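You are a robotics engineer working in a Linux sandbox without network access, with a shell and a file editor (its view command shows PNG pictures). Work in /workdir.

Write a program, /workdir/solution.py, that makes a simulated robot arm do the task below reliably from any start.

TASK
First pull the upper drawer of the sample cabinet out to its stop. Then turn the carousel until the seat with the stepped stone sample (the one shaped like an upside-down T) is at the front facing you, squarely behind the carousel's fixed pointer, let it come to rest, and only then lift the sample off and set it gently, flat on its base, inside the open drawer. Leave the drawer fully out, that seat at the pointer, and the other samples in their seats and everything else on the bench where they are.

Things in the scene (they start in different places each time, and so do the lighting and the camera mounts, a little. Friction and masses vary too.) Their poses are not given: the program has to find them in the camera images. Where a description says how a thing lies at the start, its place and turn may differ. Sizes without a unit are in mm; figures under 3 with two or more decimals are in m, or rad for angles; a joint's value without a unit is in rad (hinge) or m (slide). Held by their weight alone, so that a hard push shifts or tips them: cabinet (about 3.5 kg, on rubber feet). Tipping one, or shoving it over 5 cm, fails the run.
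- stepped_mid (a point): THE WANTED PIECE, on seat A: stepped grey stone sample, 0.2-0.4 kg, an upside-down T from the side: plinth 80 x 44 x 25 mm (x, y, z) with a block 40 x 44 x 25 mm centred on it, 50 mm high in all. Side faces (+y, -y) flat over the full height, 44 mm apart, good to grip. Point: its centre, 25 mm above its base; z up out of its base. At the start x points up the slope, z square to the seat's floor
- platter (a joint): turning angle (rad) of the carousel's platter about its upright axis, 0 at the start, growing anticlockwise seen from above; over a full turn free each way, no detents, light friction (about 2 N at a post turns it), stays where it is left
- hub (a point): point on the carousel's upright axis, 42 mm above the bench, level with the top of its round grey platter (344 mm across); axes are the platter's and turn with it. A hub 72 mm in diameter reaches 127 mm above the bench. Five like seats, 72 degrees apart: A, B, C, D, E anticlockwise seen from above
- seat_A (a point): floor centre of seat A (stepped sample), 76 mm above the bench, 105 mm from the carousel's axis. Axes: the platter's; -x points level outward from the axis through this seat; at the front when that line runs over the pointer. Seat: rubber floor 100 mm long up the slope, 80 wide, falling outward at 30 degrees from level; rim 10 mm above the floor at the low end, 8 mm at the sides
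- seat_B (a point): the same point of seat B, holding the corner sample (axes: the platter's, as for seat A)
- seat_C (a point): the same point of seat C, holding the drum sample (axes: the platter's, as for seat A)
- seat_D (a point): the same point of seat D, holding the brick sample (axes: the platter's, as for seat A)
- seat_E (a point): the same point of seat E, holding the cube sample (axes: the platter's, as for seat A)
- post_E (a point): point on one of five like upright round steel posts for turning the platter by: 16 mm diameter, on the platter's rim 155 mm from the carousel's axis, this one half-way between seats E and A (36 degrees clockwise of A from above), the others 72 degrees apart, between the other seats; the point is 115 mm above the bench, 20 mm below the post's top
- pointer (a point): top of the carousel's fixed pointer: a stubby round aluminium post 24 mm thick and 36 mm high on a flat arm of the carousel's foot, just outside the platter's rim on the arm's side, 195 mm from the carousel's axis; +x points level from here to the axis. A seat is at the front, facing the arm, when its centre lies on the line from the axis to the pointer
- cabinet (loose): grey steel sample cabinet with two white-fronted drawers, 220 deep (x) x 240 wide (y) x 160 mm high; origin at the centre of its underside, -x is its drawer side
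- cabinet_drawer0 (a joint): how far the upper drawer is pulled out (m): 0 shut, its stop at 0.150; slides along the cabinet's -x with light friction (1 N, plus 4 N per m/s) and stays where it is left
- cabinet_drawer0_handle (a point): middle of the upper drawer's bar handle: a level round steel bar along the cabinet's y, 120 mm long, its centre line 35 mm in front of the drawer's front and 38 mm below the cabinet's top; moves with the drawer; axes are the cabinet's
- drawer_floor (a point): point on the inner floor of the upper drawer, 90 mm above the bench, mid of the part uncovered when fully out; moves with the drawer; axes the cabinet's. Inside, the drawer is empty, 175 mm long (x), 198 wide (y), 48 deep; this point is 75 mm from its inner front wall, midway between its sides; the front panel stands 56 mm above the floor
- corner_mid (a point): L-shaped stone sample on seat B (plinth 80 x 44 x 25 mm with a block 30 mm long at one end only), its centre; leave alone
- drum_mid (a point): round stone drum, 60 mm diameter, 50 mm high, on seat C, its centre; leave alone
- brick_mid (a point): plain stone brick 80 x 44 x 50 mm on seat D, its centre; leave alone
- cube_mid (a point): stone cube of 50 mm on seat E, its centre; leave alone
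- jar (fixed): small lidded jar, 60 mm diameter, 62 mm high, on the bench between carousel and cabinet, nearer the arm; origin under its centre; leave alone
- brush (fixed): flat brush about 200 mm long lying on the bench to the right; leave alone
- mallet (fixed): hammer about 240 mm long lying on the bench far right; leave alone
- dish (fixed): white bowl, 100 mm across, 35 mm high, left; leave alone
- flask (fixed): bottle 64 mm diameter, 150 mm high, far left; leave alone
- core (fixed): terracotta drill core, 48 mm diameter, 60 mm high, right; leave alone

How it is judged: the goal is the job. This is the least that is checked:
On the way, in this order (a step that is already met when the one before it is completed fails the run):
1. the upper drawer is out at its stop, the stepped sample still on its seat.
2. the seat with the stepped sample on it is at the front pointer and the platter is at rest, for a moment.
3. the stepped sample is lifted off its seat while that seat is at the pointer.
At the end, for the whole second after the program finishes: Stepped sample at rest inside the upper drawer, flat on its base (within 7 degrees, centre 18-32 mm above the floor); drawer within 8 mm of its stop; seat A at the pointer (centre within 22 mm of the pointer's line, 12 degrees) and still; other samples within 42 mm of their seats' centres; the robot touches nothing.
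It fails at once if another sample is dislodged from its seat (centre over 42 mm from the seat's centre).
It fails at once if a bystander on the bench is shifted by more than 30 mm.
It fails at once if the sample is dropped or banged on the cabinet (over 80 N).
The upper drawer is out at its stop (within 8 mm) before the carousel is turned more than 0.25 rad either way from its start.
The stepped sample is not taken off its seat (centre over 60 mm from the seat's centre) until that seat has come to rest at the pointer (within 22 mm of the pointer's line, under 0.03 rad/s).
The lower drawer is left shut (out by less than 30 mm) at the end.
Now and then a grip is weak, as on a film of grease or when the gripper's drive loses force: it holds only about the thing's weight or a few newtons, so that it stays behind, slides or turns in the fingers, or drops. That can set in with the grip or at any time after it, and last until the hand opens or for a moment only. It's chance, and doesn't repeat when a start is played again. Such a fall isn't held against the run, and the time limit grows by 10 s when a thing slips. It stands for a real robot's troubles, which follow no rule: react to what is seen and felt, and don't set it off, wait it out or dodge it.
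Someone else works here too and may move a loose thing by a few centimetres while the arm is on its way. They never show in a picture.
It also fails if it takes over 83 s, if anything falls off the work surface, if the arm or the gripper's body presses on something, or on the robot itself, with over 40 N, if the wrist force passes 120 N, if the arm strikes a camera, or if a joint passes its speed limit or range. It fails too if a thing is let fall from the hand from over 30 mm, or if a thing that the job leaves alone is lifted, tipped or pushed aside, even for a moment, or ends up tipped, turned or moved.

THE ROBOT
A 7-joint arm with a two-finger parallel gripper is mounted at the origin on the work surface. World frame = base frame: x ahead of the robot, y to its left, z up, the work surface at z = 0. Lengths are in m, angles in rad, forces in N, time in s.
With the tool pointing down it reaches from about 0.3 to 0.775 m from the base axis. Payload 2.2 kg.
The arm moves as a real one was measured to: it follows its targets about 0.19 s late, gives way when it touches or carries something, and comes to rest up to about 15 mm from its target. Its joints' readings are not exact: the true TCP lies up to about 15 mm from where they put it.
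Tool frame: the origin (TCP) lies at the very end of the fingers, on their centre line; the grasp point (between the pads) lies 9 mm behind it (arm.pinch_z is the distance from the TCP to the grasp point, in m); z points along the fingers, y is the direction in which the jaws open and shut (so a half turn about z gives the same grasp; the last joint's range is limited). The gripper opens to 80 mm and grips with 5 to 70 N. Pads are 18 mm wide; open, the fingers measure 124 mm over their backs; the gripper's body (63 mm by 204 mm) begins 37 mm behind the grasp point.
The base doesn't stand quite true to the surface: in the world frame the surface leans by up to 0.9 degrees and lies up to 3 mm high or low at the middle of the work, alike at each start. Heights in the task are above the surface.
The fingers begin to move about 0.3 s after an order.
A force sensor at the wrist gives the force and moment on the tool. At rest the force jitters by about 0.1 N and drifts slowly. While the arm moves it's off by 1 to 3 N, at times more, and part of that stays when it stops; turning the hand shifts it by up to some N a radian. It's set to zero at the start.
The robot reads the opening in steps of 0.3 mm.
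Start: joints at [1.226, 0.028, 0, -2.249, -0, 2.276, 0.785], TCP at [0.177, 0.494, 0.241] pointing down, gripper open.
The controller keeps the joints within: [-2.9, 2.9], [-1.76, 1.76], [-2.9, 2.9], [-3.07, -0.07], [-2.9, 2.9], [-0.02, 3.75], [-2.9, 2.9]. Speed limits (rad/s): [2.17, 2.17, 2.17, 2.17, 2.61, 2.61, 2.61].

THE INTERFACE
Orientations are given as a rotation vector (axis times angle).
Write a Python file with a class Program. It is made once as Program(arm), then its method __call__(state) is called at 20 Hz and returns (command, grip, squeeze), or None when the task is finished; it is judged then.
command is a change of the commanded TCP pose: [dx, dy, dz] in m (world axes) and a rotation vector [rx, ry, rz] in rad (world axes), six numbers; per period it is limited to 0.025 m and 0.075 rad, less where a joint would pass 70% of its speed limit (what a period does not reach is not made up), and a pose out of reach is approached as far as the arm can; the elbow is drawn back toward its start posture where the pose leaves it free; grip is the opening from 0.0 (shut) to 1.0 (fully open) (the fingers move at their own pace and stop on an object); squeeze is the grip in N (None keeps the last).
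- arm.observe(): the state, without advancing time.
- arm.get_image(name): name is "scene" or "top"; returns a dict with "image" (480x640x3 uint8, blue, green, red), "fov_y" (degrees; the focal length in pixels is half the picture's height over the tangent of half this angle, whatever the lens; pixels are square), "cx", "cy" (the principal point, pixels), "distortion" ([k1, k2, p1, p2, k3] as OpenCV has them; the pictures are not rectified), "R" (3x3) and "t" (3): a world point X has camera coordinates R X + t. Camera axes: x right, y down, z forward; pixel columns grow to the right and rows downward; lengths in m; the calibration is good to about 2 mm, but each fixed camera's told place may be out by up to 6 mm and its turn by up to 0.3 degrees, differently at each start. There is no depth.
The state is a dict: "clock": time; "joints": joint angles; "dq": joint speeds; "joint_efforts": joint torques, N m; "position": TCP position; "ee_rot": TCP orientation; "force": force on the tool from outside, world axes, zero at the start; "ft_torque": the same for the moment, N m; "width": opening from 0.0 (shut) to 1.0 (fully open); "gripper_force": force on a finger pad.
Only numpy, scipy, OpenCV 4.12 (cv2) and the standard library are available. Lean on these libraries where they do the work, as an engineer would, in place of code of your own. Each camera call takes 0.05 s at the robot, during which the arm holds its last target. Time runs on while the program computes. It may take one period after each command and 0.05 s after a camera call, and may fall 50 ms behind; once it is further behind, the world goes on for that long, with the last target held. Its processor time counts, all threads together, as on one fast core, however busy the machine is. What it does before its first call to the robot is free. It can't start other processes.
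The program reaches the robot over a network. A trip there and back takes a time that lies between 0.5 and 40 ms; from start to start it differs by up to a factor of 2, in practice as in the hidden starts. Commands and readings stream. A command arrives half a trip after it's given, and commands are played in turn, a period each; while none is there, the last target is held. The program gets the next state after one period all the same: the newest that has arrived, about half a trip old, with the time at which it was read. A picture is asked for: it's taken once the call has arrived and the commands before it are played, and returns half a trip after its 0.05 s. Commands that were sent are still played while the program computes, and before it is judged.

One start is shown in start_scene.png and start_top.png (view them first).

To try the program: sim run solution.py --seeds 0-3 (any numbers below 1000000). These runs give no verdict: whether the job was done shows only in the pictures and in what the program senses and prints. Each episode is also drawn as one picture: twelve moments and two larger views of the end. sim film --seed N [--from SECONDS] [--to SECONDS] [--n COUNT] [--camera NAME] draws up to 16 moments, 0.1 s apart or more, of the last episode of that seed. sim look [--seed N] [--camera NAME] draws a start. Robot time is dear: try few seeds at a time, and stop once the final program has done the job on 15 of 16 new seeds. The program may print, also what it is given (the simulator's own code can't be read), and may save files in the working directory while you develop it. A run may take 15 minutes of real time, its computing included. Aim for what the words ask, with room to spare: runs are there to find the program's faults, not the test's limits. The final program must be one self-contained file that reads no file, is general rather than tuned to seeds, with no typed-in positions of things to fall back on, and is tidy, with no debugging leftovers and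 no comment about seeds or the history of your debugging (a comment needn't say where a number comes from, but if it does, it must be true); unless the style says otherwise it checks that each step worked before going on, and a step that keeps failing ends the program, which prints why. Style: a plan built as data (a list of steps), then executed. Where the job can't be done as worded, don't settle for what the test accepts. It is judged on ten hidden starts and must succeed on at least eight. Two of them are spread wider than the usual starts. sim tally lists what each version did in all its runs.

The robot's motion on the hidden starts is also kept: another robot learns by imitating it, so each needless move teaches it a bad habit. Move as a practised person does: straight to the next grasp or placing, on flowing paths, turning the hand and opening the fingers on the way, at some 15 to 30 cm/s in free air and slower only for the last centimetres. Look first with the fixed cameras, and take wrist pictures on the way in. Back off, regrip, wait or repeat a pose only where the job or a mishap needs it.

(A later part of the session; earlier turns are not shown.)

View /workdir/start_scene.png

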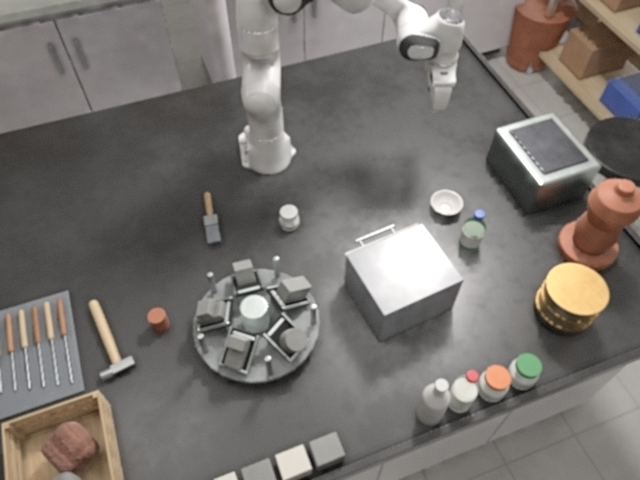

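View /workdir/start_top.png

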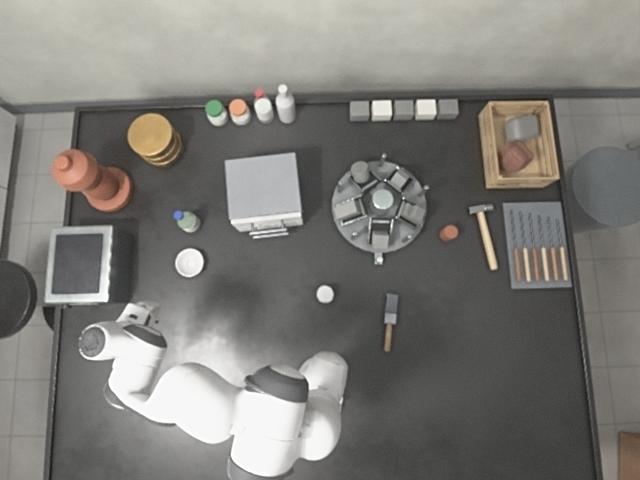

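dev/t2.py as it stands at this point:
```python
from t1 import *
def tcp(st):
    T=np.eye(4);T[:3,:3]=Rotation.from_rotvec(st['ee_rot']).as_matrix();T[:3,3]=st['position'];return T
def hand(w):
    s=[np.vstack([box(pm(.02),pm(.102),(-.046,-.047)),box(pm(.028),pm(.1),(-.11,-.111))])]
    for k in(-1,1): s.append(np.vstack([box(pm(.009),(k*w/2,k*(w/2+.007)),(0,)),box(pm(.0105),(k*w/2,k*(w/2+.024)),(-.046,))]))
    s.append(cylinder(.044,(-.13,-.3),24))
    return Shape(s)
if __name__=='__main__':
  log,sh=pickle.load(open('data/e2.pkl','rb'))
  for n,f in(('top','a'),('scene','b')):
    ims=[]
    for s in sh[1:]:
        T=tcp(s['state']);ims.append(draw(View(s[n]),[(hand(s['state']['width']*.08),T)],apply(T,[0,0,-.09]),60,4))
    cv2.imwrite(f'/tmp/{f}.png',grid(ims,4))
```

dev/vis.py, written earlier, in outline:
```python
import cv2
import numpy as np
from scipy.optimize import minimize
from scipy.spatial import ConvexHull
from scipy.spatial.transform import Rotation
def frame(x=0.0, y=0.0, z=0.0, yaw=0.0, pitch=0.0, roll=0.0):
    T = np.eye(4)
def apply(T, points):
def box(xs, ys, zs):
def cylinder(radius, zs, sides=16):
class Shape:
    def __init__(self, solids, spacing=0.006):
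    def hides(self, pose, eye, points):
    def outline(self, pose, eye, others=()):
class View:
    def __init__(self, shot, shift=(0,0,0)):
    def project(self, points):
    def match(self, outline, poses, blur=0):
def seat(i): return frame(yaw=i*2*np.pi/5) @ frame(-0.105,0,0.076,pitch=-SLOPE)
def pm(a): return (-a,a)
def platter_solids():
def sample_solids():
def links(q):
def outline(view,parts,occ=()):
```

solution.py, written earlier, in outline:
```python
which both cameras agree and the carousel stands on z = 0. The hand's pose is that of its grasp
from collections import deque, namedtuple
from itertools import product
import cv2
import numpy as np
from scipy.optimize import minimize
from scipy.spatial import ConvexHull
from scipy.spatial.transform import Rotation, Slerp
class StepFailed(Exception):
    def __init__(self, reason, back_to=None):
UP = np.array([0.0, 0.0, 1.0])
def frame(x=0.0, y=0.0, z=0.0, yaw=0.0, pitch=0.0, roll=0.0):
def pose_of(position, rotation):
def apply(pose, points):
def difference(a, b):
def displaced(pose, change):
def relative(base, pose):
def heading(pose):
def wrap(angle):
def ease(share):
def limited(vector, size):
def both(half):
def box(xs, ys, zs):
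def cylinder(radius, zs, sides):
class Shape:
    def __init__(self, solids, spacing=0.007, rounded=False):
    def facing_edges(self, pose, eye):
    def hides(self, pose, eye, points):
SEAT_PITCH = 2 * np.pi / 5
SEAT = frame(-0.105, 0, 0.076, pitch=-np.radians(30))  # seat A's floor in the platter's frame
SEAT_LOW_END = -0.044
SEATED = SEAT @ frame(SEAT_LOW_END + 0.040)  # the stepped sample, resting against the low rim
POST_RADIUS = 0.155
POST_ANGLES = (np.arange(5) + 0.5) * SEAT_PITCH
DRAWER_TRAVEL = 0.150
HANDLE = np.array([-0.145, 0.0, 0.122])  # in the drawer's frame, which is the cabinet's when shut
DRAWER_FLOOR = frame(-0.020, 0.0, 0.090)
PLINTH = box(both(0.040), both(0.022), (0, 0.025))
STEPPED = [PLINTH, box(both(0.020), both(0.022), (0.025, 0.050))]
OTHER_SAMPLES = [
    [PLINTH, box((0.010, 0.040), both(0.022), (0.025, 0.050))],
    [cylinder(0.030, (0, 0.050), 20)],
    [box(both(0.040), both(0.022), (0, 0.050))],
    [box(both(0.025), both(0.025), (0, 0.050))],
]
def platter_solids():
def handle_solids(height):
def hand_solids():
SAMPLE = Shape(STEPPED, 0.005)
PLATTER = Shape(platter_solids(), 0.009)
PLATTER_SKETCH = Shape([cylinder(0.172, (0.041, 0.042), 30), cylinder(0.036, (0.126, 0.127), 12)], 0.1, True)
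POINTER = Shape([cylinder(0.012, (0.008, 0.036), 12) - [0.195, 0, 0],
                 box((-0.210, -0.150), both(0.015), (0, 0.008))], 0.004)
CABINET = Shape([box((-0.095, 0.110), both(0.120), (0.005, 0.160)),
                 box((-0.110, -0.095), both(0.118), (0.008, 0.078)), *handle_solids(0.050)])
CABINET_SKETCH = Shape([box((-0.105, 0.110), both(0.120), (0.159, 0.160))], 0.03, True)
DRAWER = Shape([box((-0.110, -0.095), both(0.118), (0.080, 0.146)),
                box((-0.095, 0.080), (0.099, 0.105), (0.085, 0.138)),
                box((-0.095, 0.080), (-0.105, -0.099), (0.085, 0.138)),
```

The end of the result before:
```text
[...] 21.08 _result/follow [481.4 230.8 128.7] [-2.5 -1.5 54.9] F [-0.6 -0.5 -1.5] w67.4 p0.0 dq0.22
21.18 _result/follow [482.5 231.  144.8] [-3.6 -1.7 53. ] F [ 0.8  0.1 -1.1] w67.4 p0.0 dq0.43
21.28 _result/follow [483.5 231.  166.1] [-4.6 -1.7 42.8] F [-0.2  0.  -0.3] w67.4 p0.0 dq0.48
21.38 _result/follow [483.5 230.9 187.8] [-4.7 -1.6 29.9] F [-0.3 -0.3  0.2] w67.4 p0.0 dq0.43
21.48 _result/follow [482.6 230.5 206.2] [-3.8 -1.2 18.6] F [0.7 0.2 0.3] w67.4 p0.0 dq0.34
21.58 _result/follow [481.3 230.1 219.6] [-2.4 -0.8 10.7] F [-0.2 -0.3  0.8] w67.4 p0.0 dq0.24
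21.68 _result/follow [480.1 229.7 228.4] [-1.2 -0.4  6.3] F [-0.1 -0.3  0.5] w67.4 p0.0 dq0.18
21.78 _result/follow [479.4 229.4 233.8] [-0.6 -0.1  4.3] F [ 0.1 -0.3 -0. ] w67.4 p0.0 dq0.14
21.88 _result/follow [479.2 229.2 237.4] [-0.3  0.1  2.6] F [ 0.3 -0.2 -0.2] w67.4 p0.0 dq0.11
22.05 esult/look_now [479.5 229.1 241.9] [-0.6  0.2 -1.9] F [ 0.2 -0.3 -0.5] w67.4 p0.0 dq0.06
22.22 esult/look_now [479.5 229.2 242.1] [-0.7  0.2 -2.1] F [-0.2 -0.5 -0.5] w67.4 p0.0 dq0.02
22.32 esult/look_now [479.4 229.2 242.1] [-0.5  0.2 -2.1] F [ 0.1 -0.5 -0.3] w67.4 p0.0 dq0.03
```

```bash
cd /workdir; export OMP_NUM_THREADS=1 OPENBLAS_NUM_THREADS=1; cat > dev/dyn.py <<'E'
from t2 import *
np.set_printoptions(suppress=True,precision=3,linewidth=170)
log=pickle.load(open('data/e2.pkl','rb'))[0][2:390]
t=np.array([l[0]['clock'] for l in log]);P=np.array([l[1] for l in log]);R=Rotation.from_rotvec([l[2] for l in log])
from scipy.spatial.transform import Slerp
S=Slerp(t,R);dq=np.array([l[0]['dq'] for l in log]);ddq=np.vstack([dq[:1]*0,np.diff(dq,axis=0)/np.diff(t)[:,None]])
for acc in(0,1):
 for d in(0,.02,.04,.06,.08,.1):
  A=[];b=[]
  for i in range(3,len(t)):
    st=log[i][0];L=links(st['joints']);T=L[6]@TOOL;W=np.diag([1,1,1,.3,.3,.3])
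    J=W@np.array([np.r_[np.cross(l[:3,2],T[:3,3]-l[:3,3]),l[:3,2]] for l in L]).T
    e=np.r_[[np.interp(t[i]-d,t,c) for c in P.T]-st['position'],(S(t[i]-d)*Rotation.from_rotvec(st['ee_rot']).inv()).as_rotvec()]
    if np.abs(dq[i]).max()>.05 and np.linalg.norm(e)<.4: A.append(np.hstack([J*dq[i],J*np.tanh(dq[i]/.015),J*ddq[i]*acc]));b.append(W@e)
  A=np.vstack(A);b=np.concatenate(b);x=np.linalg.lstsq(A,b,rcond=None)[0]
  print(d,(A@x-b).reshape(-1,6).std(0)*1e3,x[:7],x[7:14]*1e3,x[14:]*1e3*acc)
E
python3 dev/dyn.py
cat > dev/rep.py <<'E'
import sys,pickle;sys.path.insert(0,'/workdir')
from solution import *
np.set_printoptions(suppress=True,precision=1,linewidth=170)
def load(seed): return pickle.load(open(f'/workdir/data/r{seed}.pkl','rb'))
def bench(L,look):
    n,k,rs,d=look;b=Bench();b.__dict__.update(pickle.loads(pickle.dumps(d)))
    b.views=[View(s,b.mount_errors[nm],Reading(**{f:r.get(f) for f in Reading._fields})) for (nm,s,_),r in zip(L['shots'][k-2:k],rs)]
    for v,s in zip(b.views,L['shots'][k-2:k]): v.image=s[1]['image'];v.st=s[2]
    return b
def draw(b,v,parts,c,r=70,s=5,scr=()):
    I=np.eye(4)[None];u=v.project(np.array([c],float),I)[0,0];u0,v0=int(u.real)-r,int(u.imag)-r
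    im=cv2.warpAffine(v.image,np.array([[s,0,-u0*s],[0,s,-v0*s]],float),(2*r*s,2*r*s),flags=cv2.INTER_CUBIC)
    if parts:
      p,st=v.outline(parts,[(FOREARM,link_pose(v.reading.joints[:5]) if 'link_pose' in globals() else forearm_pose(v.reading.joints)),*scr])
      f=lambda a:(int((a.real-u0)*s*16),int((a.imag-v0)*s*16))
      for a,e in zip(v.project(p-st/4,I)[0],v.project(p+st/4,I)[0]): cv2.line(im,f(a),f(e),(0,0,255),1,cv2.LINE_AA,4)
    return im
def grid(ims,n):
    while len(ims)%n: ims.append(ims[0]*0)
    return np.vstack([np.hstack(ims[i:i+n]) for i in range(0,len(ims),n)])
if __name__=='__main__':
  from vis import links,TOOL
  L=load(3);seen=set();ims=[]
  for look in L['looks'][::-1]:
    if look[1] in seen: continue
    seen.add(look[1]);print(look[2][-1]['clock'])
    for dt in(-.06,-.03,0,.03):
        b=bench(L,look)
        for v in b.views:
            q=v.st['joints'];vel=difference(links(q+.01*v.st['dq'])[6]@TOOL,links(q)[6]@TOOL)*100
            v.reading=v.reading._replace(hand=displaced(v.reading.hand,vel*dt))
        b.track_hand();b.track_hand();print('  ',dt,b.hand_error[:3]*1e3,np.degrees(b.hand_error[3:]),vel[:3]*100)
    b=bench(L,look)
    ims=[draw(b,v,b.hand_parts(v)+b.furniture()+[(SAMPLE,b.sample)],v.reading.hand[:3,3],60,4) for v in b.views]+ims
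  cv2.imwrite('/tmp/a.png',grid(ims,4))
E
python3 dev/rep.py
```

View /tmp/a.png

```text
0 [8.029 4.818 3.867 2.994 2.517 4.561] [0.194 0.228 0.185 0.199 0.181 0.179 0.19 ] [ 1.579  6.535  0.98   7.944 16.23  22.04  15.471] [0. 0. 0. 0. 0. 0. 0.]
0.02 [7.101 4.378 3.764 2.9   2.247 3.666] [0.177 0.212 0.167 0.183 0.162 0.162 0.173] [ 1.229  6.17   0.931  7.325 15.759 21.532 14.597] [0. 0. 0. 0. 0. 0. 0.]
0.04 [6.254 3.956 3.671 2.813 2.051 2.867] [0.16  0.196 0.149 0.168 0.144 0.144 0.156] [ 0.878  5.805  0.883  6.705 15.288 21.023 13.723] [0. 0. 0. 0. 0. 0. 0.]
0.06 [5.563 3.6   3.577 2.728 1.951 2.324] [0.142 0.179 0.131 0.151 0.125 0.126 0.138] [ 0.59   5.492  0.833  6.166 14.899 20.55  13.06 ] [0. 0. 0. 0. 0. 0. 0.]
0.08 [5.028 3.307 3.481 2.646 1.929 2.072] [0.124 0.162 0.112 0.134 0.106 0.107 0.119] [ 0.362  5.23   0.782  5.708 14.592 20.112 12.608] [0. 0. 0. 0. 0. 0. 0.]
0.1 [4.634 3.04  3.397 2.575 1.976 2.106] [0.106 0.144 0.093 0.117 0.087 0.088 0.1  ] [ 0.134  4.968  0.73   5.249 14.285 19.674 12.156] [0. 0. 0. 0. 0. 0. 0.]
0 [5.76  3.867 3.917 3.221 2.615 2.883] [0.192 0.214 0.189 0.196 0.178 0.185 0.187] [ 0.721  7.258 -1.102  7.203 15.968 17.901 15.455] [12.426 18.225  9.681 14.202  9.931  5.991 11.772]
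0.02 [5.399 3.59  3.736 3.044 2.402 2.606] [0.175 0.2   0.17  0.181 0.16  0.167 0.171] [ 0.524  6.839 -0.781  6.773 15.626 18.08  14.557] [10.142 15.34   7.73  11.675  7.352  4.09   8.726]
0.04 [5.092 3.334 3.577 2.885 2.222 2.383] [0.159 0.186 0.152 0.166 0.142 0.149 0.154] [ 0.328  6.421 -0.461  6.342 15.285 18.259 13.659] [ 7.858 12.455  5.779  9.147  4.772  2.188  5.679]
0.06 [4.853 3.124 3.441 2.749 2.091 2.241] [0.141 0.172 0.133 0.15  0.124 0.13  0.137] [ 0.177  6.047 -0.177  5.971 15.006 18.418 12.974] [5.799 9.738 4.065 6.816 2.491 0.504 2.965]
0.08 [4.667 2.958 3.324 2.636 2.004 2.158] [0.124 0.156 0.114 0.133 0.105 0.111 0.119] [ 0.072  5.718  0.07   5.659 14.789 18.558 12.501] [ 3.964  7.191  2.588  4.679  0.509 -0.963  0.582]
0.1 [4.523 2.817 3.233 2.543 1.953 2.115] [0.106 0.141 0.095 0.116 0.087 0.091 0.1  ] [-0.033  5.389  0.317  5.347 14.572 18.697 12.029] [ 2.129  4.643  1.11   2.543 -1.474 -2.431 -1.8  ]
22.1167
   -0.06 [-4.   5.2 -1. ] [0.4 1.6 1. ] [0.3 0.2 0.8]
   -0.03 [-4.2  5.2 -1.5] [0.4 1.6 0.9] [0.3 0.2 0.8]
   0 [-3.5  5.4 -1.8] [0.4 1.4 0.5] [0.3 0.2 0.8]
   0.03 [-4.6  5.2 -2.5] [0.4 1.6 0.9] [0.3 0.2 0.8]
17.9833
   -0.06 [ 0.8 16.8 -6.3] [ 0.8  1.3 -0. ] [ 6.5 19.  -2.8]
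   -0.03 [ 0.5  9.2 -3.6] [-0.1  1.3 -0.1] [ 6.5 19.  -2.8]
   0 [-0.9  3.7 -2.9] [ 0.3  0.6 -0.2] [ 6.5 19.  -2.8]
   0.03 [-3.2 -2.4 -1.9] [0.7 0.1 0.4] [ 6.5 19.  -2.8]
13.9
   -0.06 [-1.2  0.5 -3.4] [ 1.  -0.3  0.5] [ -5.8 -11.5   0.2]
   -0.03 [ 0.8  3.5 -3.8] [ 0.6  0.2 -0. ] [ -5.8 -11.5   0.2]
   0 [ 2.5  7.1 -4. ] [ 0.3  0.8 -0.1] [ -5.8 -11.5   0.2]
   0.03 [ 4.9 10.7 -3.5] [ 0.   1.1 -0.5] [ -5.8 -11.5   0.2]
9.1667
   -0.06 [11.4  1.3 -1. ] [ 1.5 -0.7 -0.4] [  1.6 -15.6  -5.8]
   -0.03 [ 7.8  5.2 -2.7] [ 1.1 -0.2 -0.8] [  1.6 -15.6  -5.8]
   0 [ 6.3  9.2 -2.8] [ 0.6 -0.2 -0.6] [  1.6 -15.6  -5.8]
   0.03 [ 6.5 14.4  0.7] [ 1.  -0.1 -0.5] [  1.6 -15.6  -5.8]
6.0333
   -0.06 [ 1.5 -0.5 -0.1] [-0.3  0.5 -0.4] [ 0.  -0.  -0.1]
   -0.03 [ 0.7 -0.4  0.4] [-0.2  0.6 -0.5] [ 0.  -0.  -0.1]
   0 [ 1.3 -0.5  0.1] [-0.3  0.5 -0.4] [ 0.  -0.  -0.1]
   0.03 [ 1.2 -0.4  0.1] [-0.2  0.5 -0.4] [ 0.  -0.  -0.1]
2.7083
   -0.06 [11.8 -5.4  1.3] [ 0.6 -0.5  0.4] [  6.1  -5.4 -10. ]
   -0.03 [ 7.5 -1.9  0.3] [ 0.2 -0.1 -0.1] [  6.1  -5.4 -10. ]
   0 [3.4 1.5 0.4] [-0.   0.2 -0.6] [  6.1  -5.4 -10. ]
   0.03 [-1.6  3.8  0.3] [-0.6  0.7 -1. ] [  6.1  -5.4 -10. ]
2.0333
   -0.06 [12.5 -9.1  4.6] [ 0.9 -0.7  1.1] [ 12.6 -15.7  -1.5]
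   -0.03 [ 6.7 -3.5  3.4] [0.6 0.  0.8] [ 12.6 -15.7  -1.5]
   0 [1.5 2.3 2.3] [0.3 0.5 0.4] [ 12.6 -15.7  -1.5]
   0.03 [-3.7  7.7  1. ] [-0.2  1.1  0. ] [ 12.6 -15.7  -1.5]
0.175
   -0.06 [ 0.8 -1.9 -2.5] [-0.4  0.7  0.5] [ 0.2 -0.1  0.1]
   -0.03 [ 0.8 -2.  -2.4] [-0.4  0.7  0.6] [ 0.2 -0.1  0.1]
   0 [ 0.9 -1.9 -2.3] [-0.4  0.7  0.5] [ 0.2 -0.1  0.1]
   0.03 [ 0.9 -2.  -2.2] [-0.4  0.7  0.6] [ 0.2 -0.1  0.1]
```

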